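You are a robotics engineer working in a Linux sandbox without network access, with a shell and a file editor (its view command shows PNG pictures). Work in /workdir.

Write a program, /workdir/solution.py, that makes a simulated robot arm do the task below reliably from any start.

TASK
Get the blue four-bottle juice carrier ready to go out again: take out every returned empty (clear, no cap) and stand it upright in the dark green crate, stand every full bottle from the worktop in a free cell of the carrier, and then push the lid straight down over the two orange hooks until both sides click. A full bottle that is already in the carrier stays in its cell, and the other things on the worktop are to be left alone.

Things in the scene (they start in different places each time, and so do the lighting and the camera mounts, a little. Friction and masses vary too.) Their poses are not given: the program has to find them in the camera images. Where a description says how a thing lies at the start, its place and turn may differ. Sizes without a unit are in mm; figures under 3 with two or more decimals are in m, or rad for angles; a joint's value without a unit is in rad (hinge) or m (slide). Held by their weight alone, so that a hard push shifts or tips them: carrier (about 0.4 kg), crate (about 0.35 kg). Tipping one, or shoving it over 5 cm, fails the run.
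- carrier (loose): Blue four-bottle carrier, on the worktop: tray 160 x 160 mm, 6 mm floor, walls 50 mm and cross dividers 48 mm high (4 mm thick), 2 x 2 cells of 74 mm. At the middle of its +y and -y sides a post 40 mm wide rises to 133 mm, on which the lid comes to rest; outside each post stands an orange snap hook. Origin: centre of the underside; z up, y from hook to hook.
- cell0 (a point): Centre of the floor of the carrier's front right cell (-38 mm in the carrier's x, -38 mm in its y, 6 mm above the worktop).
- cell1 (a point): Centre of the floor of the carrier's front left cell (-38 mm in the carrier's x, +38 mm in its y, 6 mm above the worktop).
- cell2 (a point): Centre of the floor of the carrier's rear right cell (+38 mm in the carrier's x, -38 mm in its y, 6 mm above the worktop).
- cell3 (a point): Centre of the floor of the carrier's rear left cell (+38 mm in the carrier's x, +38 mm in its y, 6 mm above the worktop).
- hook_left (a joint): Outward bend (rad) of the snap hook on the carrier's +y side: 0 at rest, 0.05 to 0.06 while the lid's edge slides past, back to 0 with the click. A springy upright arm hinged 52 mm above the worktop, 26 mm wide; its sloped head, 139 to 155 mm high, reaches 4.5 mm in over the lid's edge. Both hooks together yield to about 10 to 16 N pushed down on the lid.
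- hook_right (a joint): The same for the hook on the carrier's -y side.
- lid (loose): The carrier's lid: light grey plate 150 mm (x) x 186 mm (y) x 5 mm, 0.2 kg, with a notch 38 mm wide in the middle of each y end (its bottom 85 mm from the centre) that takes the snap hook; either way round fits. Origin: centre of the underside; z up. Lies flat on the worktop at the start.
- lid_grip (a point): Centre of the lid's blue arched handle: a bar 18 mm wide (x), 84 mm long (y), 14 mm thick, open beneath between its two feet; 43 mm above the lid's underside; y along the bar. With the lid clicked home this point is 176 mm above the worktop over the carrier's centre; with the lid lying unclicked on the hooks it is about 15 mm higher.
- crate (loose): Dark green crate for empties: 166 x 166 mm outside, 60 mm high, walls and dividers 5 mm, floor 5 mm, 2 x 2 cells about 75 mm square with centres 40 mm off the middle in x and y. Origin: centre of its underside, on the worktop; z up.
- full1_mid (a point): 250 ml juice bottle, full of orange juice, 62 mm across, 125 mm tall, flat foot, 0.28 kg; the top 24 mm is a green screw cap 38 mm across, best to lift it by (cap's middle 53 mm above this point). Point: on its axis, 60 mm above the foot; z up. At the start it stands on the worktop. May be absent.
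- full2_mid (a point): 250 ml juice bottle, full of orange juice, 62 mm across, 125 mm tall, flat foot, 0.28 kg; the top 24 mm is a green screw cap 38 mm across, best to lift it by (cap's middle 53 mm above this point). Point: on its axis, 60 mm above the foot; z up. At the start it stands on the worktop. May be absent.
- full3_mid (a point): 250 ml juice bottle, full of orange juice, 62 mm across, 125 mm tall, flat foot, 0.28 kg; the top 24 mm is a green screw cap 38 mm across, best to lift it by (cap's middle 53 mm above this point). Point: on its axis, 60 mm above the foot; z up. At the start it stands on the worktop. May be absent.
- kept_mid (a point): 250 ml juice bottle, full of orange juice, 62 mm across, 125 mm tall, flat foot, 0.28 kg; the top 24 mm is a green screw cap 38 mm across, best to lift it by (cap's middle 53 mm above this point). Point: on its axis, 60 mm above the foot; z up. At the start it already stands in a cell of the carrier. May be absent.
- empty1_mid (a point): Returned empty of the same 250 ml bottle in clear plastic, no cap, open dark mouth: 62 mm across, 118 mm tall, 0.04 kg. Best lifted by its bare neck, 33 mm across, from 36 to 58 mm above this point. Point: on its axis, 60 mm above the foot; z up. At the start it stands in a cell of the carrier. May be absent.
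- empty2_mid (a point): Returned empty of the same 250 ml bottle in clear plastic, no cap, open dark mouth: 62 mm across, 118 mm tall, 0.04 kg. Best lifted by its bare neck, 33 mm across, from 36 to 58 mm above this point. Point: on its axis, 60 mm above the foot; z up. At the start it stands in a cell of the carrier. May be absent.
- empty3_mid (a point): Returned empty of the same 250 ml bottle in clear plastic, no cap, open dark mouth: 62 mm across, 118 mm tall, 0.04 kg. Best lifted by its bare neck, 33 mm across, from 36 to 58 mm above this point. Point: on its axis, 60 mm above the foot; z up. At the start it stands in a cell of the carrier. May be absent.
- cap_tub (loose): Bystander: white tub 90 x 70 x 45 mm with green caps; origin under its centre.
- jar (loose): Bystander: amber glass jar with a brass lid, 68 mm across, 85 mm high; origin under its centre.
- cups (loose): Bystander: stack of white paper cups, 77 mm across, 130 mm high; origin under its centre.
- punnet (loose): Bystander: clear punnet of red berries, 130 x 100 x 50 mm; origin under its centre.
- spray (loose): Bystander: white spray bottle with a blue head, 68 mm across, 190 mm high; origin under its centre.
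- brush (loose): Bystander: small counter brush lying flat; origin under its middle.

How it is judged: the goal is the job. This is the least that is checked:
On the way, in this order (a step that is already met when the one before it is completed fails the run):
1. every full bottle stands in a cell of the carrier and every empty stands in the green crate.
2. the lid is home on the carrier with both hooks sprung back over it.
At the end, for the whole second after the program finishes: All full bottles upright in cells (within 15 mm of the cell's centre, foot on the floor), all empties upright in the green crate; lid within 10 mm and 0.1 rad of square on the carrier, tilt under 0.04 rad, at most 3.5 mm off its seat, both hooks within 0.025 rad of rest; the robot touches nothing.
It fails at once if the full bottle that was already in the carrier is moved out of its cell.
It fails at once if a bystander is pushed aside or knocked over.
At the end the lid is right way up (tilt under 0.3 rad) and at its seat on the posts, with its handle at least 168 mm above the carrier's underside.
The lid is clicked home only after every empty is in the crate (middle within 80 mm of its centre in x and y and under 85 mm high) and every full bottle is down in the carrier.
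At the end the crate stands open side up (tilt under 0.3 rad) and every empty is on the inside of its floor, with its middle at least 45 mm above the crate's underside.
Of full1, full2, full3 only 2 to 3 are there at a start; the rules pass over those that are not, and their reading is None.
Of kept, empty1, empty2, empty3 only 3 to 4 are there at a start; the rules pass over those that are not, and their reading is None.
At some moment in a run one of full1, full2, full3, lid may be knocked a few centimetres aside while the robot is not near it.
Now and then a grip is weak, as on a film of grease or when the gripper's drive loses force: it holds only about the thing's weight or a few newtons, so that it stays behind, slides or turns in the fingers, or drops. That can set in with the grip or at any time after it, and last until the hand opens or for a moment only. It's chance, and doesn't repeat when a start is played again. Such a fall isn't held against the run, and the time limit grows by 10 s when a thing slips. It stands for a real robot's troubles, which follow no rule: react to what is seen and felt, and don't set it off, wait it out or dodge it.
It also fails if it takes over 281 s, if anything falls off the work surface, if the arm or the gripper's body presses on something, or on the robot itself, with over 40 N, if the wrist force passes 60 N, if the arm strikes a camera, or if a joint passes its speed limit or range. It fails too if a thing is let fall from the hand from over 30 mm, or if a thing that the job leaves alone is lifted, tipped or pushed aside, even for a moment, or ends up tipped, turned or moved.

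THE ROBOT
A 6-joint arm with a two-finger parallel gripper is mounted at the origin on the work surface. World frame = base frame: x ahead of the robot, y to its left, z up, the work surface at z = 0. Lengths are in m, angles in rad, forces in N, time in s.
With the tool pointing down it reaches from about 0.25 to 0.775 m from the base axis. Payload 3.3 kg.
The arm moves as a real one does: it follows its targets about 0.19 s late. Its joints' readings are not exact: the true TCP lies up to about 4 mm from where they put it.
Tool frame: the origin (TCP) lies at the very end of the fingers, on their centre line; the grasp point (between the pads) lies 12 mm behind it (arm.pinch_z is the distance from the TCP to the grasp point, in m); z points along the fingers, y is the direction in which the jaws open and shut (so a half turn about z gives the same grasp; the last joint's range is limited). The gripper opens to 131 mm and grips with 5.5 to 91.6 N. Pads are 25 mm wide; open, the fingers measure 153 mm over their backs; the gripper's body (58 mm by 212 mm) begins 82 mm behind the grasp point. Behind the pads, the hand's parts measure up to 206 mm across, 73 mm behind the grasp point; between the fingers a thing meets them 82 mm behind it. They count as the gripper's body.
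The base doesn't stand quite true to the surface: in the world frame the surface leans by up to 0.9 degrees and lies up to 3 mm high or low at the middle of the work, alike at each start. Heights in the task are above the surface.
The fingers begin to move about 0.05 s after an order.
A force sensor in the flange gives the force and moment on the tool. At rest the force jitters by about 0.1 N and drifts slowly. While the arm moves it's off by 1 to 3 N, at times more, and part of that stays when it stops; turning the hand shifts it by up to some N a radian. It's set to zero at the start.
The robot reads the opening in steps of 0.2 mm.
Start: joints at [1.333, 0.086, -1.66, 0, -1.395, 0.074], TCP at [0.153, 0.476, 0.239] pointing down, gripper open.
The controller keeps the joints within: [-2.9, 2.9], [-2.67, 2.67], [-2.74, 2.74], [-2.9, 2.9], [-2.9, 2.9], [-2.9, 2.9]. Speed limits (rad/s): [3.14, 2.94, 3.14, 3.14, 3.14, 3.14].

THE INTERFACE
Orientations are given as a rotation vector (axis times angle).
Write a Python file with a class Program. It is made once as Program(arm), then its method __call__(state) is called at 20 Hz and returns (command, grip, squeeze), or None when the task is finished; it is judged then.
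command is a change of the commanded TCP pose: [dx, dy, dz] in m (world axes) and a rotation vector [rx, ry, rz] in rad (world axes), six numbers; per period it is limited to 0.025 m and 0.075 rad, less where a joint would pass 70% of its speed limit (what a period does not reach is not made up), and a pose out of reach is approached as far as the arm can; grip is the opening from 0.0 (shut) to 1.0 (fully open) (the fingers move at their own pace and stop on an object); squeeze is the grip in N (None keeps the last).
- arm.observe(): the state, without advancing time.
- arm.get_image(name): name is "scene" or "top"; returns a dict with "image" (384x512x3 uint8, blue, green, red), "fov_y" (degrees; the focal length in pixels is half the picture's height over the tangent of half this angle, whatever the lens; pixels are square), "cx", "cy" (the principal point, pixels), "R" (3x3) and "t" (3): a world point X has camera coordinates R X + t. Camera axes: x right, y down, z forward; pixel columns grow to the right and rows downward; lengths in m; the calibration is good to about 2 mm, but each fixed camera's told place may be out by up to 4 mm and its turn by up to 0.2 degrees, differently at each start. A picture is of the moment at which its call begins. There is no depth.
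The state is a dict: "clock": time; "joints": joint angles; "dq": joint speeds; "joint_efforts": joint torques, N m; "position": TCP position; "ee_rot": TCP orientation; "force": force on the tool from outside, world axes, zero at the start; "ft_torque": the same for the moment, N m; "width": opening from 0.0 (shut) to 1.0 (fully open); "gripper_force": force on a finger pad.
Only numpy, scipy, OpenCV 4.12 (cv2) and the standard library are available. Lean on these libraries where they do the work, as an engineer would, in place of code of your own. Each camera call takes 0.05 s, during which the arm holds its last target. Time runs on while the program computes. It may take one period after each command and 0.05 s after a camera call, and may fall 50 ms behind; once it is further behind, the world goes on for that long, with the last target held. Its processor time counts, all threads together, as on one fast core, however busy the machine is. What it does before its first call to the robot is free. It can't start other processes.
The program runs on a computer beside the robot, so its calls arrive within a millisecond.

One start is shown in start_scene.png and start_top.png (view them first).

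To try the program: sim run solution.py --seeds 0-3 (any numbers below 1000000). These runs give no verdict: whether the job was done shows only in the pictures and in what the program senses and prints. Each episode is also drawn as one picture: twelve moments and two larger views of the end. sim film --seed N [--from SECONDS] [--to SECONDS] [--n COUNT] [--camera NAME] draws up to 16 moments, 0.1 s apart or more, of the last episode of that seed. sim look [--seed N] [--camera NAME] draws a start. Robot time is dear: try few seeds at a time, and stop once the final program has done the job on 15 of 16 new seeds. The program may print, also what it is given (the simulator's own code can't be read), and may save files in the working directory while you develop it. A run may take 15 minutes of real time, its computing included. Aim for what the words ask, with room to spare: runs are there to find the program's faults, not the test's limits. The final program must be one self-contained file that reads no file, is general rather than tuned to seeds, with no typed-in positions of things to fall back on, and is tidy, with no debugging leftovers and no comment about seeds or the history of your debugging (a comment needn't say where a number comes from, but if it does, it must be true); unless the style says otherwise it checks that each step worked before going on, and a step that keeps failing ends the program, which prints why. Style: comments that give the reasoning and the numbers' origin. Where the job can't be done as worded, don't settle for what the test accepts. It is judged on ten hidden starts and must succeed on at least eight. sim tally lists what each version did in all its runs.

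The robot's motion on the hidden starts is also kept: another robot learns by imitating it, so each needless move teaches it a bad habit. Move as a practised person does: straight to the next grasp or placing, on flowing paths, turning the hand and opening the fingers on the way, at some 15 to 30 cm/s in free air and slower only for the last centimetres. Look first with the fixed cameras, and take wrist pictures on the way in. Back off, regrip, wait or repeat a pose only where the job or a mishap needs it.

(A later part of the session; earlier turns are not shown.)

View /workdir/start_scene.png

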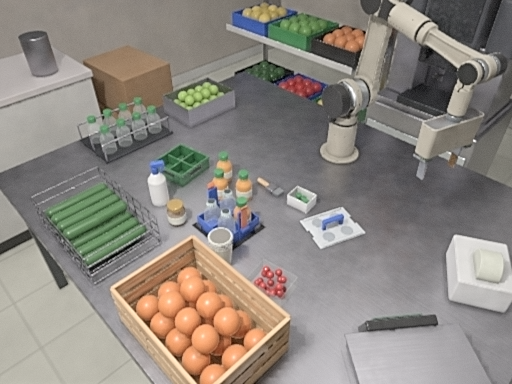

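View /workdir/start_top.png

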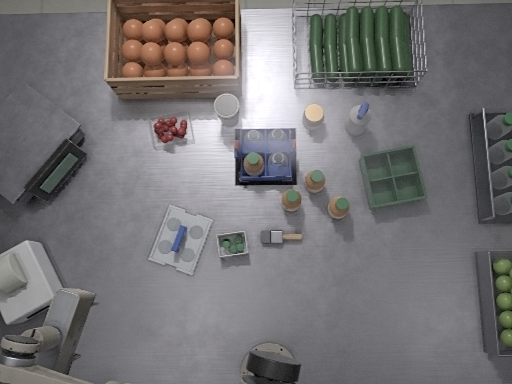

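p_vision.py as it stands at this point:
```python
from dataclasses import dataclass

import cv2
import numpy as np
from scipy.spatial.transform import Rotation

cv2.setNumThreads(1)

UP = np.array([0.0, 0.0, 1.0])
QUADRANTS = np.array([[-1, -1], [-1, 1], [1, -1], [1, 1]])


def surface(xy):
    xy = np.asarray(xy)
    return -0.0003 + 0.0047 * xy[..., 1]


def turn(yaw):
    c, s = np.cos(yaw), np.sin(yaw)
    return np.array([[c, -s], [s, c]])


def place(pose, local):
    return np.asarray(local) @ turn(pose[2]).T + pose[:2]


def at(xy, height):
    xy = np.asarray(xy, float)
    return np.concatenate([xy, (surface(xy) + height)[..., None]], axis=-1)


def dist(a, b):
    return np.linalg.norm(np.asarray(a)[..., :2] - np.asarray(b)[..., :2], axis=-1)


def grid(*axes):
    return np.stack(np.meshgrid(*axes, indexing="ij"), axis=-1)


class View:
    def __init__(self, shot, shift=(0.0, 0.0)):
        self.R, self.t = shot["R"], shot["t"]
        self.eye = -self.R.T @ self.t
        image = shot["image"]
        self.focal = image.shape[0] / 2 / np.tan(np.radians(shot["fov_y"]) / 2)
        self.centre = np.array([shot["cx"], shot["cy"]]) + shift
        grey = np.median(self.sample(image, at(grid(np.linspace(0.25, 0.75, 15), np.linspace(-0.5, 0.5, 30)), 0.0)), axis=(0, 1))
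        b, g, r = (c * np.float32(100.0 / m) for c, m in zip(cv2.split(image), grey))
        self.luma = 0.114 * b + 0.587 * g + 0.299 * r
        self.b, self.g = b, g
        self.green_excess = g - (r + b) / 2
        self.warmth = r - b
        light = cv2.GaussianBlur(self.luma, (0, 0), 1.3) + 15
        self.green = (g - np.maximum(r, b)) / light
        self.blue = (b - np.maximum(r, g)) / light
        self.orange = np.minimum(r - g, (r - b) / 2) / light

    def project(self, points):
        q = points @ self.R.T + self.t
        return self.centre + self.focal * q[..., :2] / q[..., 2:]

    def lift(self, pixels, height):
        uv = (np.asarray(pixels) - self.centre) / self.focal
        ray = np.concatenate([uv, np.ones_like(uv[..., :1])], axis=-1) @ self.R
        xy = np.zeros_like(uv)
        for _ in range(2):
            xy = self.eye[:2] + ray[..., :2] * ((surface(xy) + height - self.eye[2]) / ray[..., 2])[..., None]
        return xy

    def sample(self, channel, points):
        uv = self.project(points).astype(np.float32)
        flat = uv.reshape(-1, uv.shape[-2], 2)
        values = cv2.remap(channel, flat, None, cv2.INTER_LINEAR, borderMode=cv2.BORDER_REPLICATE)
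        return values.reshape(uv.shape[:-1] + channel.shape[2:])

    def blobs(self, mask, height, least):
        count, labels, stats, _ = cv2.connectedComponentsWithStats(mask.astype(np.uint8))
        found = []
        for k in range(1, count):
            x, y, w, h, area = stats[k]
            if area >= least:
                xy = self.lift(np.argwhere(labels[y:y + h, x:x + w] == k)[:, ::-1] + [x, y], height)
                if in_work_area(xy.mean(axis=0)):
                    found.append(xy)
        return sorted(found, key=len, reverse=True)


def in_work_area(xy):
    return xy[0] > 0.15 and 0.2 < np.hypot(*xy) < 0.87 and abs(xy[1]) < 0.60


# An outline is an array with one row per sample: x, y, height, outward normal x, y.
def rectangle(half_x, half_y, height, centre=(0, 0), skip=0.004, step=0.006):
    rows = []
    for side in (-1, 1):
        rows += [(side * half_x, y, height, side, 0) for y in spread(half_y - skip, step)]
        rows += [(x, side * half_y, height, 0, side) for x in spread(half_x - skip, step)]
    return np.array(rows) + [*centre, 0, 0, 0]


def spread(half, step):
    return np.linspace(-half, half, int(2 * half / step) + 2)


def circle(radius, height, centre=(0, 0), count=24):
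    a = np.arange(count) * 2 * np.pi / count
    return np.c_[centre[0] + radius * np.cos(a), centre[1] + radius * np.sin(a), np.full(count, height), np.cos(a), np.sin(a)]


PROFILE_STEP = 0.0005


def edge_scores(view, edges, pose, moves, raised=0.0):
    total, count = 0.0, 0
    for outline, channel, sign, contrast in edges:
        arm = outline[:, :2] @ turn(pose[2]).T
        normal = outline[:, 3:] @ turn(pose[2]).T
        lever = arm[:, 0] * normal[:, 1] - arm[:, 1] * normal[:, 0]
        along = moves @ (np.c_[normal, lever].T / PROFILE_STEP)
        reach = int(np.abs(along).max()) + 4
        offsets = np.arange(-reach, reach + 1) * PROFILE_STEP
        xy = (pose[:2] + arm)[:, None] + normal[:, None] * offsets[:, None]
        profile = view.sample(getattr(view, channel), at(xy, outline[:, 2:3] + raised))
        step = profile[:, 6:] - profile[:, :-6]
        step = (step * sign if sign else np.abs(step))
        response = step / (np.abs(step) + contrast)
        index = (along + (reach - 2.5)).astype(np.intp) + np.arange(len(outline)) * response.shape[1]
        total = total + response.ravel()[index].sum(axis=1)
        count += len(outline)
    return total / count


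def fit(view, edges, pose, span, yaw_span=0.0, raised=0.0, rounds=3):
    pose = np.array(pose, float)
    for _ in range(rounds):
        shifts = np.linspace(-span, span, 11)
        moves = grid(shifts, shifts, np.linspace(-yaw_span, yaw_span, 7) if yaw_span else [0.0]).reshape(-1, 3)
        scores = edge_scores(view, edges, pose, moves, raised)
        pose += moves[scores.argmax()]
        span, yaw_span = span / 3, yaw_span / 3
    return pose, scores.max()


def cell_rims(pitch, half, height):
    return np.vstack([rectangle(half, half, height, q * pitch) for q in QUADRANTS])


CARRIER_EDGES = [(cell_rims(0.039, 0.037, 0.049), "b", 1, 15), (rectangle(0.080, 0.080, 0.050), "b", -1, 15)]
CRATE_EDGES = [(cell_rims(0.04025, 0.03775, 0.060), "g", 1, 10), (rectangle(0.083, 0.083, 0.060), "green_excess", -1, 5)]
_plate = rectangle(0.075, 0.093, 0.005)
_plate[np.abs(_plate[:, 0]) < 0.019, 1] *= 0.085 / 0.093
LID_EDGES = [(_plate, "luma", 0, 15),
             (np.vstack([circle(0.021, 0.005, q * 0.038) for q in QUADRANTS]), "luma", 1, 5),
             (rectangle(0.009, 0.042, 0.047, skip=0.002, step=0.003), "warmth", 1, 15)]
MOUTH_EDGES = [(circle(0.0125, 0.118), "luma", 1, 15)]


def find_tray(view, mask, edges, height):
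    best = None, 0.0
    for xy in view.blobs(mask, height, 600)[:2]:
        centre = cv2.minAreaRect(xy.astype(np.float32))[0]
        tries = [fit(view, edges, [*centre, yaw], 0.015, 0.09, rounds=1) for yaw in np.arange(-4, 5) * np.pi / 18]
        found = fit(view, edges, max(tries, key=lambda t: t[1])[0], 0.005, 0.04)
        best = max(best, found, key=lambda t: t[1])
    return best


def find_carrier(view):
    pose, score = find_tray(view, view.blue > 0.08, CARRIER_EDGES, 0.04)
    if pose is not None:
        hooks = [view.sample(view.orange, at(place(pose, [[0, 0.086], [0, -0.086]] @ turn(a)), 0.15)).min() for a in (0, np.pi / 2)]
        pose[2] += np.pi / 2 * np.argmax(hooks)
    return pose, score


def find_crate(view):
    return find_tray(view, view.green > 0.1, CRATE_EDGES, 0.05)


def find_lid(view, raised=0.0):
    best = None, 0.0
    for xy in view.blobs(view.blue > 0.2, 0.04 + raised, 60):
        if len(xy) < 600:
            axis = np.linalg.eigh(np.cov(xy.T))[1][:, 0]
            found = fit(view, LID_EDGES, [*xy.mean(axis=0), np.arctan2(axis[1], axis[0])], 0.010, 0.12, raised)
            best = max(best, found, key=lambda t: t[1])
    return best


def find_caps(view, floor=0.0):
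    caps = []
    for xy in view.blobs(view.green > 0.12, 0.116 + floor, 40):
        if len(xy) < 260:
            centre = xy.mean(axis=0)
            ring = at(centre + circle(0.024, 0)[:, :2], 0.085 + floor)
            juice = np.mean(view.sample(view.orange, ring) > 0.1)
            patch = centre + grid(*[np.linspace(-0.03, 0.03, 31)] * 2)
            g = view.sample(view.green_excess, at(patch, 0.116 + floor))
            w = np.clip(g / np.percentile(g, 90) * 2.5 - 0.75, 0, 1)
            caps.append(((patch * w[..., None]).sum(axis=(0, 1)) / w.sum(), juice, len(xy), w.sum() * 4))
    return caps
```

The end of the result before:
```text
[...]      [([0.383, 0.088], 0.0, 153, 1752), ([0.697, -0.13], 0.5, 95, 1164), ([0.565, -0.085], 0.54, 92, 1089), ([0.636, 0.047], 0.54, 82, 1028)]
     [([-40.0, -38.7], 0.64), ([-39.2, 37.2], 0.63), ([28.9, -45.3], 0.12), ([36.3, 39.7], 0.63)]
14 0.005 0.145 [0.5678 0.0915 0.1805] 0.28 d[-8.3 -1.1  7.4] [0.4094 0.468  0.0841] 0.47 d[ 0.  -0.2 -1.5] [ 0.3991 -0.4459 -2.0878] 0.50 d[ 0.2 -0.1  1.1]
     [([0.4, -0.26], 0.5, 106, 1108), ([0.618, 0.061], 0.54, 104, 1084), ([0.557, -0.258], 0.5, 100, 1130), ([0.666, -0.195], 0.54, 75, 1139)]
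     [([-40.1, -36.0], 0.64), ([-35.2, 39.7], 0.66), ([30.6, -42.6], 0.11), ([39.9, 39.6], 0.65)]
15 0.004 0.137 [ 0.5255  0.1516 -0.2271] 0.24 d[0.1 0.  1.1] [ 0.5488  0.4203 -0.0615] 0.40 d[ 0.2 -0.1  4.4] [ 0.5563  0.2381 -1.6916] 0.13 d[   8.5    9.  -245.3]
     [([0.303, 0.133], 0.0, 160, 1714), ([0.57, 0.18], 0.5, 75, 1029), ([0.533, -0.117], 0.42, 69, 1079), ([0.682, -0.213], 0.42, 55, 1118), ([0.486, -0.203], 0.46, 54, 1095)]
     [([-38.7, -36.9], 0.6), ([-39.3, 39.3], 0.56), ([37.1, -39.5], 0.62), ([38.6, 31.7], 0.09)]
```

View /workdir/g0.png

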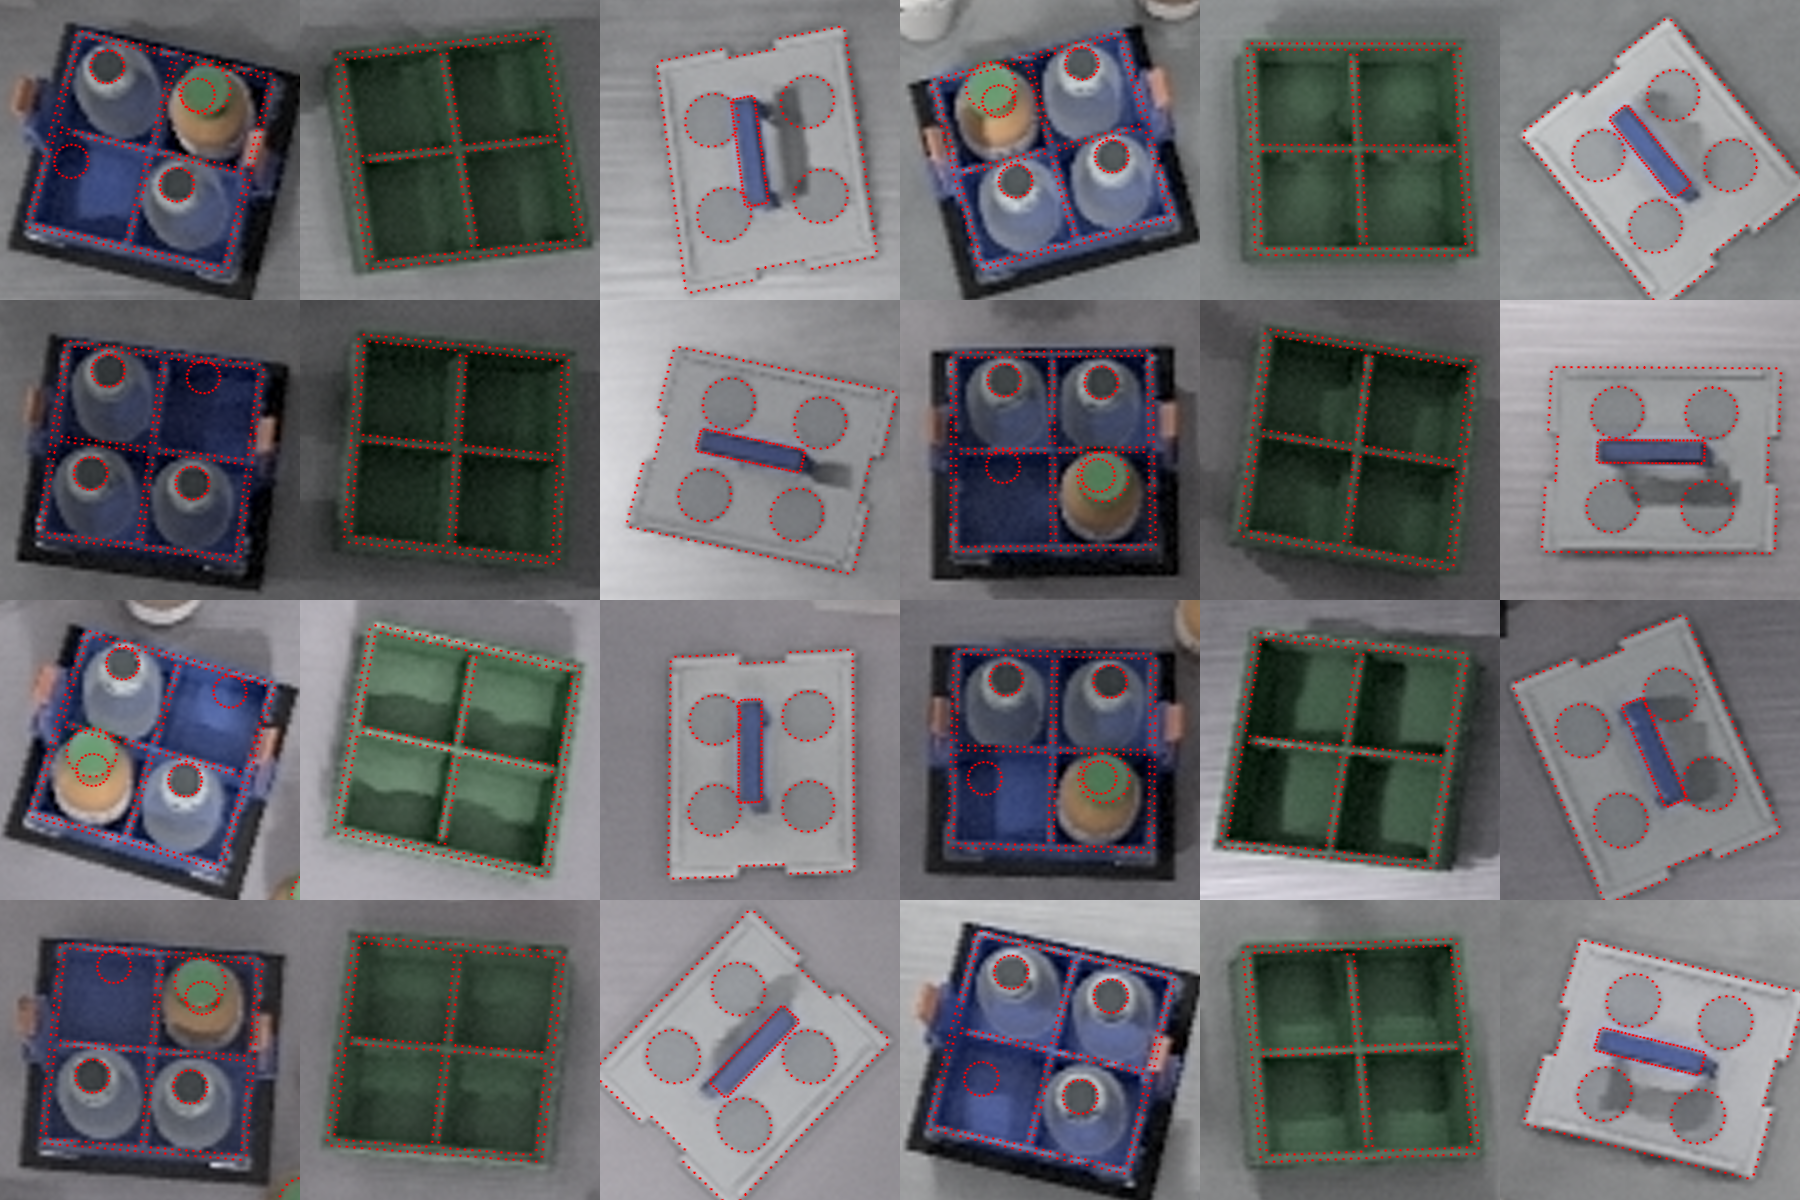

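```bash
cd /workdir; python3 - <<'E'
s=open('p_vision.py').read()
s=s.replace('''(rectangle(0.080, 0.080, 0.050), "b", -1, 15)]''','''(rectangle(0.080, 0.080, 0.050), "b", -1, 15),
                 (rectangle(0.095, 0.0995, 0.001, step=0.003), "luma", 1, 30)]''')
s=s.replace("view.blue > 0.2, 0.04 + raised","view.blue > 0.1, 0.04 + raised")
open('p_vision.py','w').write(s)
E
cat > ex2.tpl <<'E'
import pickle
SEED=@S
PTS={1:[(.35,-.28),(.65,-.42),(.55,-.2),(.3,0),(.55,.22),(.33,.33),(.68,.38)],0:[(.33,-.35),(.52,-.08),(.67,-.05),(.42,.28),(.63,.36)]}[SEED]
START={1:(.374,-.202),0:(.522,-.269)}[SEED]
def Rphi(p): 
    y=np.array([np.cos(p),np.sin(p),0]); z=np.array([0,0,-1.]); return Rotation.from_matrix(np.c_[np.cross(y,z),y,z])
class Program:
    def __init__(s, arm):
        s.arm=arm; s.g=None; s.log=[]; s.pics=[]; s.sq=20
    def snap(s,tag,cams=('top','scene')):
        for n in cams:
            st=s.arm.observe(); s.pics.append((tag,n,st,s.arm.get_image(n)))
    def step(s,p,phi):
        R=Rphi(phi); d=np.r_[p-s.p,(R*s.R.inv()).as_rotvec()]; s.p=p.copy(); s.R=R; s.phi=phi
        return d,s.grip,s.sq
    def move(s,p,phi,v=.28,pic=False):
        p=np.array(p);p0=s.p.copy();f0=s.phi
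        n=int(max(np.linalg.norm(p-p0)/v*1.5,abs(phi-f0)*1.5/1.3,.3)/.05)+1
        for i in range(1,n+1):
            u=i/n;u=u*u*(3-2*u)
            if pic and i%8==4: s.snap('move',('top',))
            yield s.step(p0+(p-p0)*u,f0+(phi-f0)*u)
    def wait(s,n):
        for i in range(n): yield s.step(s.p,s.phi)
    def run(s):
        s.p=s.st['position'].copy(); s.R=Rotation.from_rotvec(s.st['ee_rot']); y=s.R.apply([0,1,0]); s.phi=np.arctan2(y[1],y[0]); s.grip=1
        s.snap('start'); s.grip=.55; cur=START; phi=0
        yield from s.move(at(cur,.2),phi,pic=True)
        for k,p in enumerate(PTS):
            yield from s.move(at(cur,.101),s.phi); yield from s.wait(7); s.grip=0; yield from s.wait(10)
            if k==0: print('w',s.st['width']*131,s.st['gripper_force'])
            yield from s.move(at(cur,.27),s.phi); phi=np.arctan2(p[1],p[0])-(.6 if k%2 else 2.1)
            yield from s.move(at(p,.27),phi,pic=True); yield from s.move(at(p,.102),phi); yield from s.wait(7); s.snap('grip%d'%k)
            s.grip=.45; yield from s.wait(6); phi+=-1.57 if k%2 else 1.57
            yield from s.move(s.p,phi); yield from s.wait(6); s.grip=0; yield from s.wait(10); s.snap('grip%d'%k); s.grip=.45; yield from s.wait(6)
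            yield from s.move(at(p,.22),phi); yield from s.move(at(np.array(p)@turn(-.42),.22),phi); yield from s.wait(4); s.snap('see%d'%k)
            yield from s.move(at(p,.22),phi); cur=p
        if SEED==0:
            s.grip=0; yield from s.move((.44,.125,.22),-1.8); yield from s.move((.445,.165,.22),-1.8);yield from s.move((.445,.165,.03),-1.8)
            yield from s.move((.49,.155,.03),-1.8,v=.03); yield from s.move((.445,.165,.03),-1.8); yield from s.move((.445,.165,.22),-1.8); yield from s.move((.35,.45,.22),-1.8); s.snap('pushed')
    def __call__(s, st):
        s.st=st
        if s.g is None: s.g=s.run()
        r=next(s.g,None); s.log.append((st,s.p.copy(),s.phi,s.grip))
        if r is None: pickle.dump((s.log,s.pics,PTS),open('/workdir/exp/b%d.pkl'%SEED,'wb'))
        return r
E
sed -i 's/yield from s.move((.44,.125,.22),-1.8); yield from s.move((.445,.165,.22),-1.8);yield from s.move((.445,.165,.03),-1.8)/yield from s.move((.445,.165,.22),-1.8);yield from s.move((.445,.165,.035),-1.8)/; s/,.03),-1.8/,.035),-1.8/g' ex2.tpl
for s in 0 1; do (cat p_vision.py; sed s/@S/$s/ ex2.tpl) > ex2_$s.py; sim run ex2_$s.py --seeds $s & done; wait
```

```text
seed 0: ran (79.6 s)
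  peaks (forces smoothed over 0.04 s; joint_speed as a share of its limit): {'wrist_N': 5.83, 'joint_speed': 0.4}
  printed:
    w 37.503468516542156 19.541229866445065
seed 0 drawn, picture: /workdir/pics/film_21_0.png
1 run
seed 1: ran (95.35 s)
  peaks (forces smoothed over 0.04 s; joint_speed as a share of its limit): {'wrist_N': 5.17, 'joint_speed': 0.4}
  printed:
    w 37.31872236621436 20.00032514333725
seed 1 drawn, picture: /workdir/pics/film_20_1.png
1 run
```

```bash
cd /workdir; cat > t4.py <<'E'
from p_vision import *
import pickle
np.set_printoptions(precision=1,suppress=True,linewidth=200)
for s in (0,1):
    log,pics,PTS=pickle.load(open('exp/b%d.pkl'%s,'rb'))
    for k,p in enumerate(PTS):
        st=[x[2] for x in pics if x[0]=='grip%d'%k]
        v=View([x[3] for x in pics if x[0]=='see%d'%k and x[1]=='top'][0]); c=min(find_caps(v),key=lambda c:dist(c[0],p))
        print(s,p,[(x['position'][:2]-p)*1e3 for x in st[::2]],round(st[2]['width']*131,1),'seen-robot',(c[0]-p)*1e3,c[1:])
    if s==0:
        a=[x[3]['image'][130:260,150:290] for x in pics if x[1]=='top' and x[0] in('start','pushed')]; cv2.imwrite('g.png',cv2.resize(np.hstack(a),None,fx=5,fy=5,interpolation=2))
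E
python3 t4.py
```

View /workdir/g.png

View /workdir/pics/film_20_1.png

```text
0 (0.33, -0.35) [array([ 0.6, -0.2]), array([-0.2,  0. ])] 37.3 seen-robot [11.5 -1.3] (np.float64(0.5), 105, np.float32(1200.9456))
0 (0.52, -0.08) [array([0.7, 0.1]), array([0.1, 0.3])] 0.4 seen-robot [116.6 -88.7] (np.float64(0.5), 98, np.float32(1148.8127))
0 (0.67, -0.05) [array([ 0.6, -0. ]), array([-0. ,  0.6])] 0.4 seen-robot [ -33.5 -118.2] (np.float64(0.5), 104, np.float32(1178.5371))
0 (0.42, 0.28) [array([0.6, 0.5]), array([0. , 0.3])] 0.4 seen-robot [ -57.1 -152.6] (np.float64(0.0), 230, np.float32(1869.05))
0 (0.63, 0.36) [array([0.5, 0.3]), array([-0. ,  0.1])] 0.4 seen-robot [ -38.6 -272.2] (np.float64(0.5), 99, np.float32(1072.4995))
1 (0.35, -0.28) [array([ 0.8, -0.1]), array([-0.2, -0. ])] 0.4 seen-robot [18.7 79.6] (np.float64(0.5), 89, np.float32(1112.1418))
1 (0.65, -0.42) [array([ 0.4, -0. ]), array([0.1, 0.4])] 0.4 seen-robot [ 38.6 235.7] (np.float64(0.5), 103, np.float32(1225.0682))
1 (0.55, -0.2) [array([ 0.6, -0.1]), array([0.1, 0.7])] 0.4 seen-robot [97.9 77.1] (np.float64(0.4583333333333333), 103, np.float32(1196.9938))
1 (0.3, 0) [array([0.4, 0.2]), array([0.1, 0.3])] 0.4 seen-robot [ 141.6 -104.3] (np.float64(0.5), 84, np.float32(1102.0048))
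1 (0.55, 0.22) [array([0.6, 0.3]), array([-0.3,  0.7])] 0.4 seen-robot [  97.3 -145.4] (np.float64(0.4583333333333333), 93, np.float32(1095.4299))
1 (0.33, 0.33) [array([0.5, 0.6]), array([0. , 0.2])] 0.4 seen-robot [ 317.3 -255.4] (np.float64(0.4583333333333333), 105, np.float32(1124.909))
1 (0.68, 0.38) [array([ 0.7, -0.1]), array([-0. ,  0.1])] 0.4 seen-robot [ -32.5 -305.4] (np.float64(0.4583333333333333), 98, np.float32(1111.8799))
```

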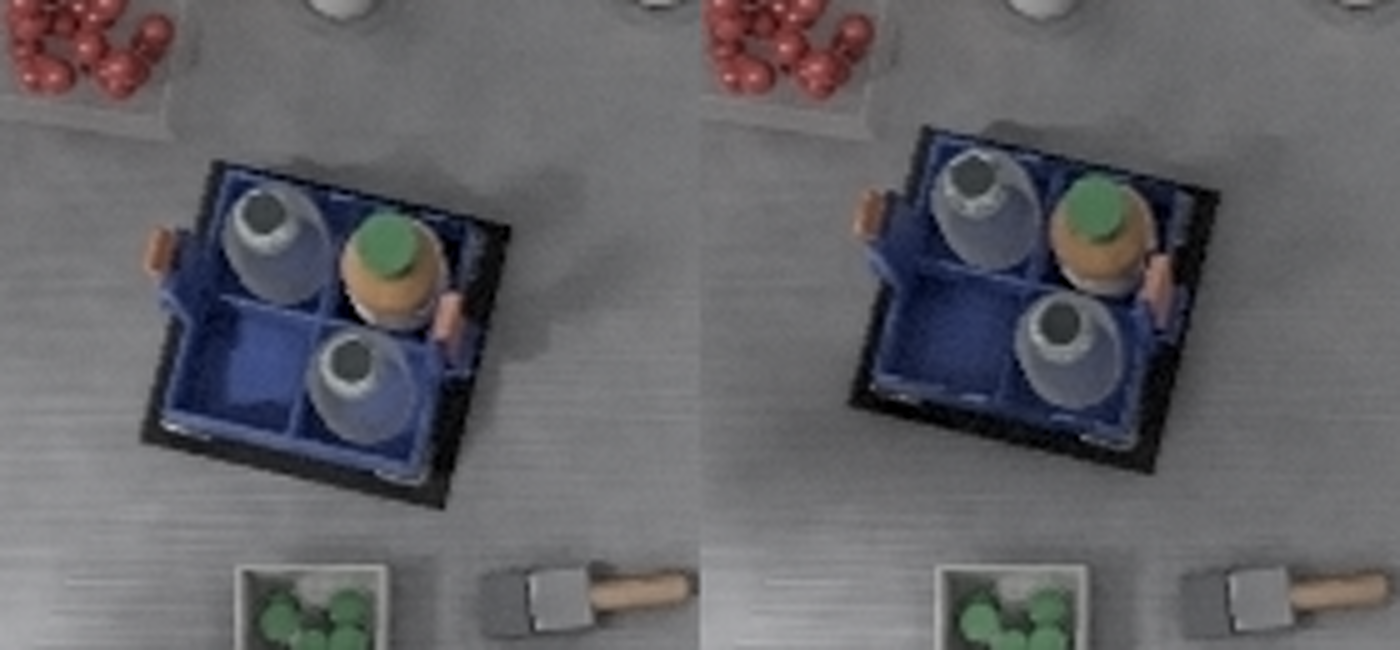

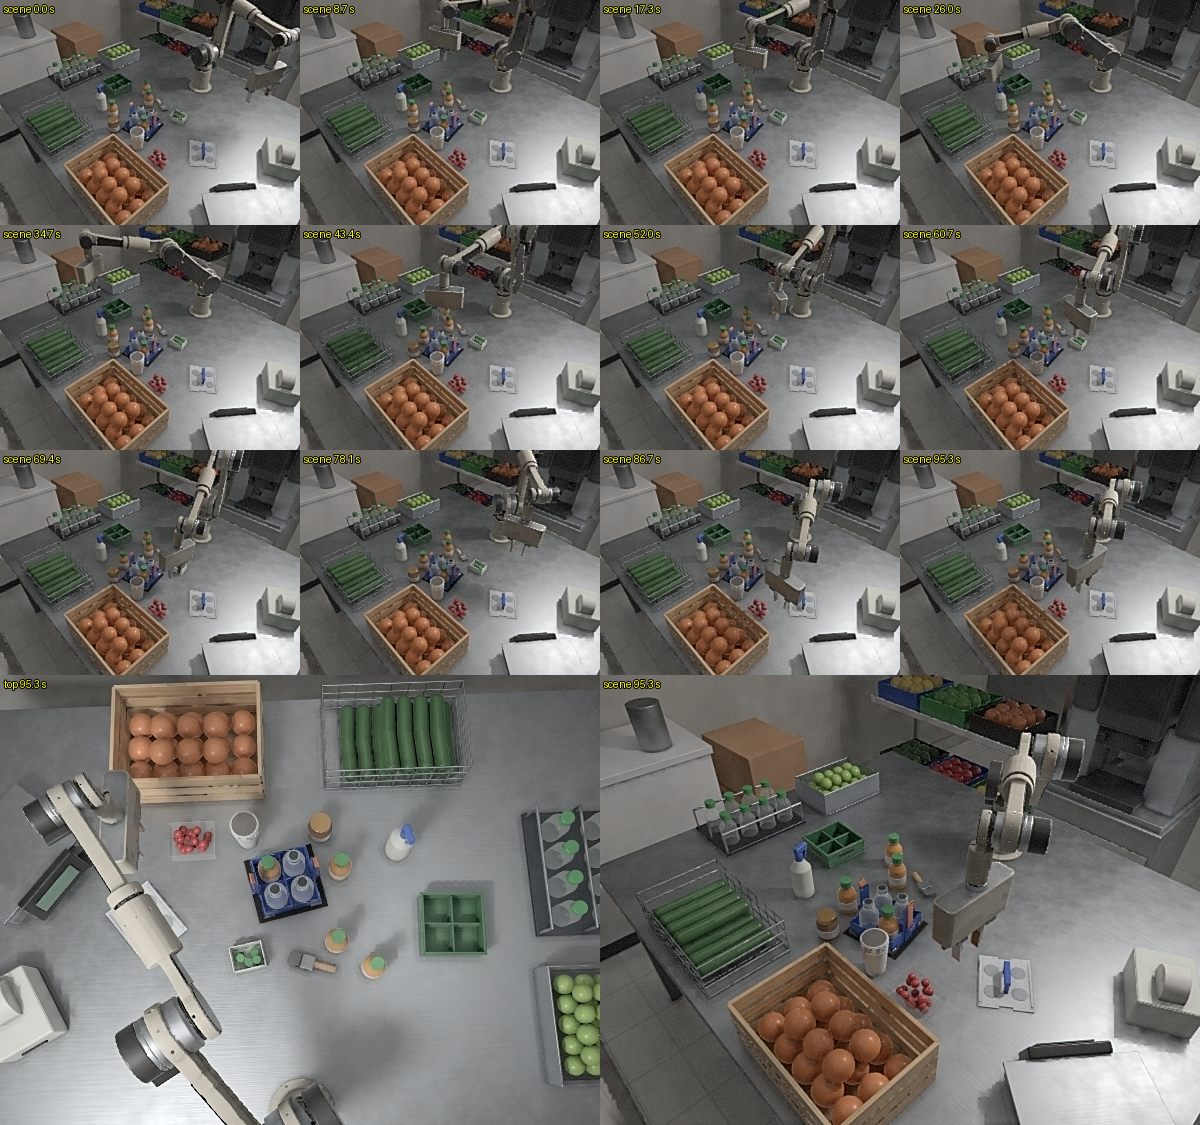

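```bash
cd /workdir; cat > t5.py <<'E'
from p_vision import *
import pickle
np.set_printoptions(precision=3,suppress=True,linewidth=200)
for s in (0,1):
    log,pics,PTS=pickle.load(open('exp/b%d.pkl'%s,'rb'))
    W=np.array([l[0]['width']*131 for l in log]); i=np.argmax(W<30)
    for l in log[i-24:i+4]: st=l[0]; print('%.2f'%st['clock'],st['position'],st['force'].round(1),round(st['width']*131,1),round(st['gripper_force'],1),l[3])
    if s==1:
      for t,n,st,c in pics[:50]:
        if n=='top': print(t,round(st['clock'],2),st['position'],[c[0] for c in find_caps(View(c)) if c[1]>.3 and c[0][1]<-.05])
E
python3 t5.py
```

```text
20.00 [ 0.33  -0.349  0.11 ] [ 6.  -4.1 -2. ] 58.9 0.0 0.45
20.05 [ 0.33  -0.349  0.106] [ 5.3 -4.9 -1.7] 58.9 0.0 0.45
20.10 [ 0.33  -0.349  0.103] [ 5.9 -5.1 -0.8] 58.9 0.0 0.45
20.15 [ 0.331 -0.35   0.102] [ 5.9 -5.   0. ] 58.9 0.0 0.45
20.20 [ 0.331 -0.35   0.102] [ 5.8 -4.9  0.1] 58.9 0.0 0.45
20.25 [ 0.331 -0.35   0.102] [ 5.6 -4.9 -0.3] 58.9 0.0 0
20.30 [ 0.331 -0.35   0.101] [ 5.6 -4.8  0.1] 58.9 0.0 0
20.35 [ 0.331 -0.35   0.101] [ 5.5 -5.2 -0.2] 53.9 0.0 0
20.40 [ 0.331 -0.35   0.101] [ 5.6 -5.3  0.1] 44.5 0.0 0
20.45 [ 0.331 -0.35   0.1  ] [ 6.1 -4.9  1.7] 37.3 20.0 0
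20.50 [ 0.331 -0.35   0.1  ] [ 6.5 -5.6  4.4] 37.3 20.0 0
20.55 [ 0.331 -0.35   0.1  ] [ 6.4 -5.7  4.9] 37.3 20.0 0
20.60 [ 0.331 -0.35   0.1  ] [ 6.7 -5.8  5.8] 37.3 20.0 0
20.65 [ 0.331 -0.35   0.1  ] [ 6.7 -6.2 -0.5] 37.3 20.0 0
20.70 [ 0.331 -0.35   0.1  ] [ 6.9 -6.5  1.1] 37.3 20.0 0
20.75 [ 0.331 -0.35   0.1  ] [ 6.6 -6.7  1.6] 37.3 20.0 0
20.80 [ 0.33 -0.35  0.1 ] [ 6.5 -6.7  1.7] 37.3 20.0 0
20.85 [ 0.33 -0.35  0.1 ] [ 6.4 -6.6  1.4] 37.3 20.0 0
20.90 [ 0.33 -0.35  0.1 ] [ 6.5 -6.5  1.2] 37.3 20.0 0
20.95 [ 0.33 -0.35  0.1 ] [ 7.2 -7.2 -0.8] 37.3 20.0 0
21.00 [ 0.328 -0.348  0.101] [ 5.4 -5.3 -3.5] 37.3 20.0 0
21.05 [ 0.327 -0.347  0.105] [ 4.  -4.8 -4.2] 37.3 20.0 0
21.10 [ 0.327 -0.347  0.112] [ 6.3 -3.6 -3.4] 37.1 20.0 0
21.15 [ 0.327 -0.348  0.121] [ 6.2 -4.  -2. ] 36.4 19.8 0
21.20 [ 0.328 -0.348  0.131] [ 5.8 -5.6  0.2] 15.9 0.0 0
21.25 [ 0.329 -0.349  0.143] [ 7.5 -4.9 -0.2] 5.5 0.0 0
21.30 [ 0.329 -0.349  0.155] [ 4.4 -3.2 -1.6] 1.8 0.0 0
21.35 [ 0.329 -0.349  0.167] [ 5.8 -5.5  0.3] 0.7 0.0 0
5.10 [ 0.375 -0.202  0.112] [ 1.9  2.6 -1. ] 72.1 0.0 0.55
5.15 [ 0.375 -0.202  0.107] [ 1.5  1.6 -0.1] 72.1 0.0 0.55
5.20 [ 0.375 -0.202  0.105] [ 1.3  2.  -0.2] 72.1 0.0 0.55
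5.25 [ 0.375 -0.202  0.103] [ 1.2  2.5 -0.6] 72.1 0.0 0.55
5.30 [ 0.375 -0.202  0.103] [1.2 1.7 0.4] 72.1 0.0 0.55
5.35 [ 0.375 -0.202  0.102] [1.3 1.6 0.5] 72.1 0.0 0
5.40 [ 0.375 -0.202  0.102] [1.3 1.6 0.7] 72.1 0.0 0
5.45 [ 0.375 -0.202  0.102] [1.2 1.4 0.7] 67.1 0.0 0
5.50 [ 0.375 -0.202  0.101] [1.2 1.3 0.6] 57.6 0.0 0
5.55 [ 0.375 -0.202  0.101] [1.6 1.7 0.7] 46.7 0.0 0
5.60 [ 0.375 -0.202  0.101] [0.5 2.2 2.2] 37.3 20.1 0
5.65 [ 0.375 -0.202  0.101] [1.1 1.7 4.7] 37.3 20.0 0
5.70 [ 0.375 -0.202  0.101] [1.3 1.6 5.1] 37.3 20.0 0
5.75 [ 0.375 -0.202  0.101] [1.4 1.8 5.8] 37.3 20.0 0
5.80 [ 0.375 -0.202  0.101] [1.5 1.5 0.4] 37.3 20.0 0
5.85 [ 0.375 -0.202  0.101] [1.8 1.5 2.2] 37.3 20.0 0
5.90 [ 0.375 -0.202  0.1  ] [1.9 1.8 2.1] 37.3 20.0 0
5.95 [ 0.375 -0.202  0.1  ] [1.6 1.9 1.5] 37.3 20.0 0
6.00 [ 0.375 -0.202  0.1  ] [1.4 1.6 1.7] 37.3 20.0 0
6.05 [ 0.374 -0.202  0.1  ] [ 3.8  0.6 -0.1] 37.3 20.0 0
6.10 [ 0.372 -0.201  0.102] [ 1.2  2.1 -3.9] 37.3 20.0 0
6.15 [ 0.37  -0.2    0.106] [ 0.9  2.4 -4. ] 37.3 20.0 0
6.20 [ 0.37  -0.2    0.113] [-0.4  3.1 -2.6] 37.1 20.0 0
6.25 [ 0.371 -0.2    0.122] [ 0.9  2.9 -1.7] 36.0 19.6 0
6.30 [ 0.372 -0.201  0.132] [ 2.   1.6 -1.6] 14.6 0.0 0
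6.35 [ 0.373 -0.201  0.144] [ 0.3  1.3 -1.6] 5.2 0.0 0
6.40 [ 0.373 -0.201  0.155] [1.3 3.4 0.1] 1.8 0.0 0
6.45 [ 0.373 -0.201  0.168] [ 2.3  1.4 -1.4] 0.6 0.0 0
start 0.0 [0.153 0.476 0.238] [array([ 0.688, -0.184]), array([ 0.442, -0.104]), array([ 0.374, -0.202])]
move 0.25 [0.153 0.476 0.238] [array([ 0.688, -0.184]), array([ 0.442, -0.104]), array([ 0.374, -0.202])]
move 0.7 [0.159 0.457 0.237] [array([ 0.688, -0.184]), array([ 0.442, -0.104]), array([ 0.374, -0.202])]
move 1.15 [0.177 0.404 0.234] [array([ 0.688, -0.184]), array([ 0.442, -0.104]), array([ 0.374, -0.202])]
move 1.6 [0.204 0.327 0.23 ] [array([ 0.688, -0.184]), array([ 0.442, -0.104]), array([ 0.374, -0.202])]
move 2.05 [0.236 0.231 0.224] [array([ 0.688, -0.184]), array([ 0.442, -0.104]), array([ 0.374, -0.202])]
move 2.5 [0.271 0.126 0.218] [array([ 0.688, -0.184]), array([ 0.441, -0.104]), array([ 0.374, -0.202])]
move 2.95 [0.3   0.022 0.211] [array([ 0.688, -0.184]), array([ 0.374, -0.202]), array([ 0.442, -0.104])]
move 3.4 [ 0.329 -0.071  0.206] [array([ 0.688, -0.184]), array([ 0.374, -0.202])]
move 3.85 [ 0.353 -0.144  0.202] [array([ 0.688, -0.184])]
move 4.3 [ 0.37 -0.19  0.2 ] [array([ 0.688, -0.184])]
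move 6.95 [ 0.374 -0.202  0.263] [array([ 0.688, -0.184])]
move 7.4 [ 0.373 -0.205  0.269] [array([ 0.688, -0.184])]
move 7.85 [ 0.37  -0.213  0.271] [array([ 0.688, -0.184]), array([ 0.441, -0.101])]
move 8.3 [ 0.366 -0.224  0.271] [array([ 0.688, -0.184]), array([ 0.442, -0.104])]
move 8.75 [ 0.362 -0.238  0.271] [array([ 0.688, -0.184]), array([ 0.442, -0.104])]
move 9.2 [ 0.357 -0.252  0.271] [array([ 0.688, -0.184]), array([ 0.442, -0.104])]
move 9.65 [ 0.353 -0.264  0.271] [array([ 0.688, -0.184]), array([ 0.369, -0.2  ]), array([ 0.442, -0.104])]
move 10.1 [ 0.35  -0.273  0.271] [array([ 0.688, -0.184]), array([ 0.369, -0.2  ]), array([ 0.442, -0.104])]
grip0 11.75 [ 0.351 -0.28   0.102] [array([ 0.688, -0.184]), array([ 0.369, -0.2  ]), array([ 0.442, -0.104])]
grip0 14.8 [ 0.35  -0.28   0.101] [array([ 0.688, -0.184]), array([ 0.442, -0.104]), array([ 0.37 , -0.199])]
see0 17.1 [ 0.432 -0.115  0.22 ] [array([ 0.688, -0.184]), array([ 0.369, -0.2  ])]
move 20.85 [ 0.351 -0.28   0.263] [array([ 0.688, -0.184]), array([ 0.442, -0.104]), array([ 0.369, -0.199])]
move 21.3 [ 0.384 -0.297  0.269] [array([ 0.688, -0.184]), array([ 0.369, -0.2  ]), array([ 0.442, -0.104])]
move 21.75 [ 0.467 -0.337  0.27 ] [array([ 0.688, -0.184]), array([ 0.442, -0.104]), array([ 0.372, -0.197])]
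move 22.2 [ 0.564 -0.382  0.269] [array([ 0.688, -0.184]), array([ 0.442, -0.104])]
move 22.65 [ 0.635 -0.415  0.268] [array([ 0.688, -0.184]), array([ 0.442, -0.104]), array([ 0.369, -0.2  ])]
grip1 24.05 [ 0.65  -0.42   0.102] [array([ 0.688, -0.184])]
grip1 27.1 [ 0.65 -0.42  0.1 ] [array([ 0.688, -0.184])]
see1 30.1 [ 0.764 -0.12   0.219] [array([ 0.689, -0.184]), array([ 0.369, -0.2  ]), array([ 0.442, -0.104])]
move 34.55 [ 0.651 -0.421  0.266] [array([ 0.688, -0.184])]
move 35.0 [ 0.627 -0.378  0.266] [array([ 0.688, -0.184]), array([ 0.442, -0.104])]
move 35.45 [ 0.585 -0.282  0.268] [array([ 0.688, -0.184]), array([ 0.441, -0.104])]
grip2 37.1 [ 0.551 -0.2    0.103] [array([ 0.369, -0.2  ])]
grip2 40.15 [ 0.55  -0.199  0.101] [array([ 0.369, -0.2  ])]
see2 42.75 [0.583 0.04  0.221] [array([ 0.648, -0.123]), array([ 0.442, -0.104]), array([ 0.369, -0.2  ])]
move 46.8 [ 0.55  -0.2    0.263] [array([ 0.648, -0.123]), array([ 0.369, -0.2  ])]
move 47.25 [ 0.517 -0.176  0.269] [array([ 0.369, -0.2  ])]
move 47.7 [ 0.445 -0.118  0.27 ] [array([ 0.648, -0.123]), array([ 0.369, -0.2  ])]
move 48.15 [ 0.365 -0.052  0.271] [array([ 0.648, -0.123]), array([ 0.369, -0.2  ])]
```

```bash
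cd /workdir; python3 - <<'E'
s=open('ex2.tpl').read()
a=s.index("            yield from s.move(at(cur,.101)"); b=s.index("phi=np.arctan2(p[1]")
s=s[:a]+'''            for _ in range(3):
                yield from s.move(at(cur,.101),s.phi); yield from s.wait(7); s.grip=0; yield from s.wait(7)
                yield from s.move(at(cur,.27),s.phi)
                if s.st['width']>.2: break
                print('miss',k); s.grip=.55
            '''+s[b:]
s=s.replace("if SEED==0:","if 0:").replace("yield from s.move(at(p,.22),phi); cur=p","yield from s.move(at(p,.22),phi,pic=True); cur=p\n            if s.log[-1][0]['clock']>200: break")
s=s.replace("(.55,-.2),","(.52,-.22),")
open('ex2.tpl','w').write(s)
E
for s in 0 1; do (cat p_vision.py; sed s/@S/$s/ ex2.tpl) > ex2_$s.py; sim run ex2_$s.py --seeds $s & done; wait; sed -i 's/if s==0:/if 0:/' t4.py; python3 t4.py
cat > t6.py <<'E'
import pickle,numpy as np
np.set_printoptions(precision=1,suppress=True,linewidth=200)
log,pics,PTS=pickle.load(open('exp/b1.pkl','rb'))
P=np.array([l[0]['position'] for l in log]); C=np.array([l[1] for l in log])
v=np.where((np.abs(np.diff(C[:,:2],axis=0)).sum(1)<1e-9)&(np.abs(np.diff(C[:,2]))>1e-4))[0]
for g in np.split(v,np.where(np.diff(v)>1)[0]+1):
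    i=np.arange(g[0],g[-1]+8); r=np.hypot(*P[i,:2].T)-np.hypot(*C[g[0],:2].T)
    print(C[g[0]]*1e3,'dz %.0f'%((C[g[-1],2]-C[g[0],2])*1e3),r*1e3)
E
python3 t6.py
```

```text
seed 0: ran (76.48 s, 0.08 s of it while the program computed)
  peaks (forces smoothed over 0.04 s; joint_speed as a share of its limit): {'wrist_N': 6.19, 'joint_speed': 0.4}
  printed:
    miss 4
    miss 4
    miss 4
seed 0 drawn, picture: /workdir/pics/film_23_0.png
1 run
seed 1: ran (97.95 s, 0.05 s of it while the program computed)
  peaks (forces smoothed over 0.04 s; joint_speed as a share of its limit): {'wrist_N': 6.98, 'joint_speed': 0.4}
  printed:
    miss 4
seed 1 drawn, picture: /workdir/pics/film_22_1.png
1 run
0 (0.33, -0.35) [array([ 0.6, -0.2]), array([-0.2,  0. ])] 37.3 seen-robot [11.6 -1.5] (np.float64(0.5), 111, np.float32(1226.05))
0 (0.52, -0.08) [array([0.7, 0.1]), array([0. , 0.3])] 37.7 seen-robot [10.8  2.7] (np.float64(0.5416666666666666), 98, np.float32(1126.7284))
0 (0.67, -0.05) [array([ 0.6, -0.1]), array([0.2, 0.7])] 37.3 seen-robot [9.8 3.6] (np.float64(0.5), 112, np.float32(1172.0455))
0 (0.42, 0.28) [array([0.6, 0.6]), array([-0. ,  0.3])] 37.5 seen-robot [-62.7  17.9] (np.float64(0.5), 87, np.float32(1088.7783))
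0 (0.63, 0.36) [array([0.4, 0.5]), array([-0. ,  0.1])] 0.4 seen-robot [ -38.6 -272.2] (np.float64(0.5), 96, np.float32(1067.1647))
1 (0.35, -0.28) [array([ 0.7, -0.2]), array([-0.3, -0.1])] 37.7 seen-robot [-2.8 10.4] (np.float64(0.5), 95, np.float32(1116.6506))
1 (0.65, -0.42) [array([ 0.4, -0. ]), array([0.2, 0.5])] 37.3 seen-robot [-4.7 11.2] (np.float64(0.4583333333333333), 113, np.float32(1249.757))
1 (0.52, -0.22) [array([0.7, 0.1]), array([0. , 0.5])] 37.5 seen-robot [-4.  10.2] (np.float64(0.5), 92, np.float32(1131.2473))
1 (0.3, 0) [array([0.5, 0.2]), array([0. , 0.1])] 37.3 seen-robot [-4.3 10. ] (np.float64(0.4583333333333333), 90, np.float32(1065.0116))
1 (0.55, 0.22) [array([0.7, 0.3]), array([-0.2,  0.7])] 38.2 seen-robot [-12.2   1.9] (np.float64(0.5), 102, np.float32(1125.8093))
1 (0.33, 0.33) [array([0.5, 0.6]), array([0.2, 0. ])] 37.5 seen-robot [-10.3   0. ] (np.float64(0.5416666666666666), 92, np.float32(1091.5969))
1 (0.68, 0.38) [array([0.6, 0.1]), array([-0.1,  0.1])] 38.1 seen-robot [-10.6   0.1] (np.float64(0.5416666666666666), 103, np.float32(1205.8223))
[ 374.  -202.   198.8] dz -97 [-4.6 -3.2 -2.2 -1.4 -0.3  1.8  3.6  4.1  3.9  3.7  3.4  3.   2.6  1.9  1.3  0.8  0.7  0.9]
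[ 374.  -202.    99.8] dz 168 [ 0.5  0.5  0.6  0.6  0.5  0.4 -1.8 -4.1 -4.5 -3.5 -2.6 -2.  -1.7 -1.4 -1.1 -0.8 -0.5 -0.2 -0.   0.1  0.2  0.3  0.3  0.2 -0.2 -0.4]
[ 350.  -280.   268.4] dz -167 [-2.8 -2.6 -2.  -1.5 -0.7  0.9  2.3  2.7  2.4  1.8  1.5  1.5  1.6  1.6  1.6  1.5  1.3  1.1  0.9  0.6  0.3 -0.1 -0.4 -0.4 -0.2  0.2]
[ 350.  -280.   100.4] dz 116 [-0.2 -0.2 -0.2 -0.2 -0.3 -1.5 -3.  -3.2 -2.5 -1.7 -1.1 -0.6 -0.2  0.2  0.6  0.9  1.1  0.8  0.  -1. ]
[ 350.  -280.   218.4] dz -117 [-4.8 -3.8 -3.  -2.4 -2.3 -0.6  1.6  2.6  2.4  2.1  1.9  1.8  1.6  1.3  0.8  0.2 -0.2 -0.4 -0.2  0.2]
[ 350.  -280.    99.4] dz 168 [ 0.5  0.5  0.5  0.5  0.5  0.3 -1.6 -3.9 -4.3 -3.4 -2.4 -1.9 -1.5 -1.2 -1.  -0.7 -0.4 -0.2  0.   0.2  0.3  0.4  0.4  0.6  2.7  4.4]
[ 650.  -420.   267.7] dz -167 [-15.4  -6.1  -3.4  -1.7  -0.7  -0.9  -0.9  -0.    0.3   0.1   0.    0.   -0.   -0.1  -0.2  -0.4  -0.5  -0.5  -0.3  -0.3  -0.4  -0.5  -0.6  -0.6  -0.4  -0.1]
[ 650.  -420.    99.7] dz 116 [-0.1 -0.1 -0.1 -0.1 -0.1 -0.7 -2.1 -2.6 -2.2 -1.3 -0.7 -0.2  0.2  0.5  0.9  1.2  1.5  1.3  0.7 -0.2]
[ 650.  -420.   217.7] dz -117 [-3.  -2.  -1.2 -0.6 -0.5 -0.6  0.5  1.2  1.   0.6  0.4  0.4  0.4  0.3 -0.  -0.5 -0.8 -0.8 -0.5 -0.1]
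[ 650.  -420.    98.7] dz 168 [ 0.4  0.3  0.4  0.4  0.4  0.4 -0.5 -2.3 -3.2 -2.8 -1.9 -1.2 -0.7 -0.5 -0.2  0.1  0.5  0.9  1.2  1.4  1.5  1.6  1.6  1.1 -2.9 -6.6]
[ 520.  -220.   268.7] dz -167 [16.4 10.7  6.3  3.6  2.2  1.7  1.6  1.5  1.3  1.1  1.1  1.1  1.1  1.1  1.   0.9  0.7  0.6  0.4  0.1 -0.2 -0.4 -0.5 -0.5 -0.2  0.2]
[ 520.  -220.   100.7] dz 116 [-0.2 -0.1 -0.1 -0.2 -0.2 -1.3 -2.6 -2.9 -2.2 -1.4 -0.8 -0.3  0.1  0.4  0.8  1.1  1.2  1.   0.3 -0.7]
[ 520.  -220.   218.7] dz -117 [-6.  -4.3 -2.9 -2.  -1.7 -0.   2.   2.9  2.7  2.3  2.1  1.9  1.7  1.4  1.   0.5  0.1 -0.1 -0.   0.3]
[ 520.  -220.    99.7] dz 168 [ 0.6  0.6  0.6  0.6  0.6  0.4 -1.3 -3.8 -4.6 -3.6 -2.5 -1.8 -1.4 -1.2 -1.  -0.7 -0.5 -0.2 -0.   0.1  0.3  0.3  0.3 -0.1 -1.9 -3. ]
[300.    0.  269.7] dz -167 [12.5  8.6  5.6  3.6  2.3  0.5 -0.3  0.1  0.4  0.3  0.2  0.3  0.4  0.4  0.4  0.2  0.1 -0.2 -0.5 -0.9 -1.4 -1.7 -1.6 -1.1 -0.4]
[300.    0.  101.7] dz 116 [ 0.1  0.1  0.1  0.1 -0.  -1.6 -3.3 -3.5 -2.7 -2.  -1.3 -0.7 -0.3  0.2  0.6  0.9  1.   0.6 -0.3 -1.5]
[300.    0.  219.7] dz -117 [-2.5 -2.6 -2.5 -2.  -0.8  1.2  2.9  3.5  3.4  3.2  3.2  3.1  2.9  2.6  2.1  1.5  0.9  0.6  0.6  0.9]
[300.    0.  100.7] dz 1 [ 0.8  0.8  0.8  0.8  0.8  0.4 -1.7 -3.7 -3.7 -2.8 -2.1 -1.6 -1.1 -0.7 -0.3  0.1  0.4  0.6  0.8  0.9  1.   1.1  1.   0.9  0.9  0.5  0.6  1.1  1.1  0.8  0.8  1.   1.1  1.1  1.1  1.   0.8  0.6  0.3
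 -0.  -0.4 -0.7 -0.6 -0.2  0.2]
[300.    0.  100.7] dz 168 [ 0.4  0.4  0.4  0.4  0.4 -0.2 -2.6 -4.  -3.8 -2.9 -2.2 -1.7 -1.4 -1.  -0.7 -0.4 -0.1  0.1  0.3  0.4  0.5  0.6  0.6  0.7  2.3  3.5]
[550.  220.  270.7] dz -167 [-14.4  -5.7  -3.4  -2.   -1.3  -1.3  -0.5   1.    1.6   1.4   1.    0.9   0.9   0.9   0.9   0.8   0.7   0.5   0.3   0.   -0.3  -0.5  -0.5  -0.4  -0.1   0.2]
[550.  220.  102.7] dz 116 [ 0.   0.   0.   0.  -0.  -1.2 -2.7 -2.9 -2.3 -1.4 -0.7 -0.3  0.1  0.5  0.8  1.1  1.2  1.   0.4 -0.5]
[550.  220.  220.7] dz -117 [-5.  -3.2 -1.8 -0.9 -0.8 -0.5  1.2  2.3  2.3  1.9  1.6  1.5  1.2  0.9  0.5  0.1 -0.3 -0.4 -0.2  0.2]
[550.  220.  101.7] dz 168 [ 0.7  0.7  0.7  0.7  0.7  0.7 -0.6 -2.9 -3.7 -3.  -1.8 -1.1 -0.7 -0.5 -0.3 -0.   0.2  0.4  0.6  0.8  0.9  1.   0.9  0.4 -1.4 -2.2]
[330.  330.  271.3] dz -167 [ 5.3  3.3  2.   1.1  0.8  0.9  1.   1.1  1.1  1.1  1.1  1.1  1.1  1.1  1.   0.9  0.8  0.6  0.4  0.2 -0.1 -0.5 -0.6 -0.5 -0.2  0.3]
[330.  330.  103.3] dz 116 [ 0.2  0.2  0.2  0.2  0.2 -1.2 -3.1 -3.5 -2.7 -1.9 -1.3 -0.8 -0.3  0.1  0.5  0.8  1.   0.7  0.1 -1. ]
[330.  330.  221.3] dz -117 [-4.7 -3.6 -2.7 -2.1 -2.  -0.5  1.8  2.8  2.7  2.3  2.2  2.   1.8  1.5  1.   0.5  0.  -0.1  0.1  0.5]
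[330.  330.  102.3] dz 168 [ 0.8  0.8  0.8  0.8  0.8  0.6 -1.2 -3.5 -4.  -3.2 -2.2 -1.6 -1.2 -0.9 -0.6 -0.4 -0.1  0.1  0.3  0.5  0.6  0.7  0.7  0.8  2.3  3.7]
[680.  380.  271.5] dz -167 [-9.7 -6.7 -4.2 -2.1 -0.5 -0.6 -0.5  0.3  0.6  0.5  0.4  0.4  0.3  0.2  0.  -0.2 -0.4 -0.4 -0.4 -0.3 -0.4 -0.4 -0.4 -0.2  0.1]
[680.  380.  103.5] dz 116 [-0.  -0.  -0.  -0.   0.1 -0.  -0.9 -1.3 -1.1 -0.6 -0.1  0.4  0.8  1.2  1.6  2.   2.3  2.2  1.5  0.6]
```

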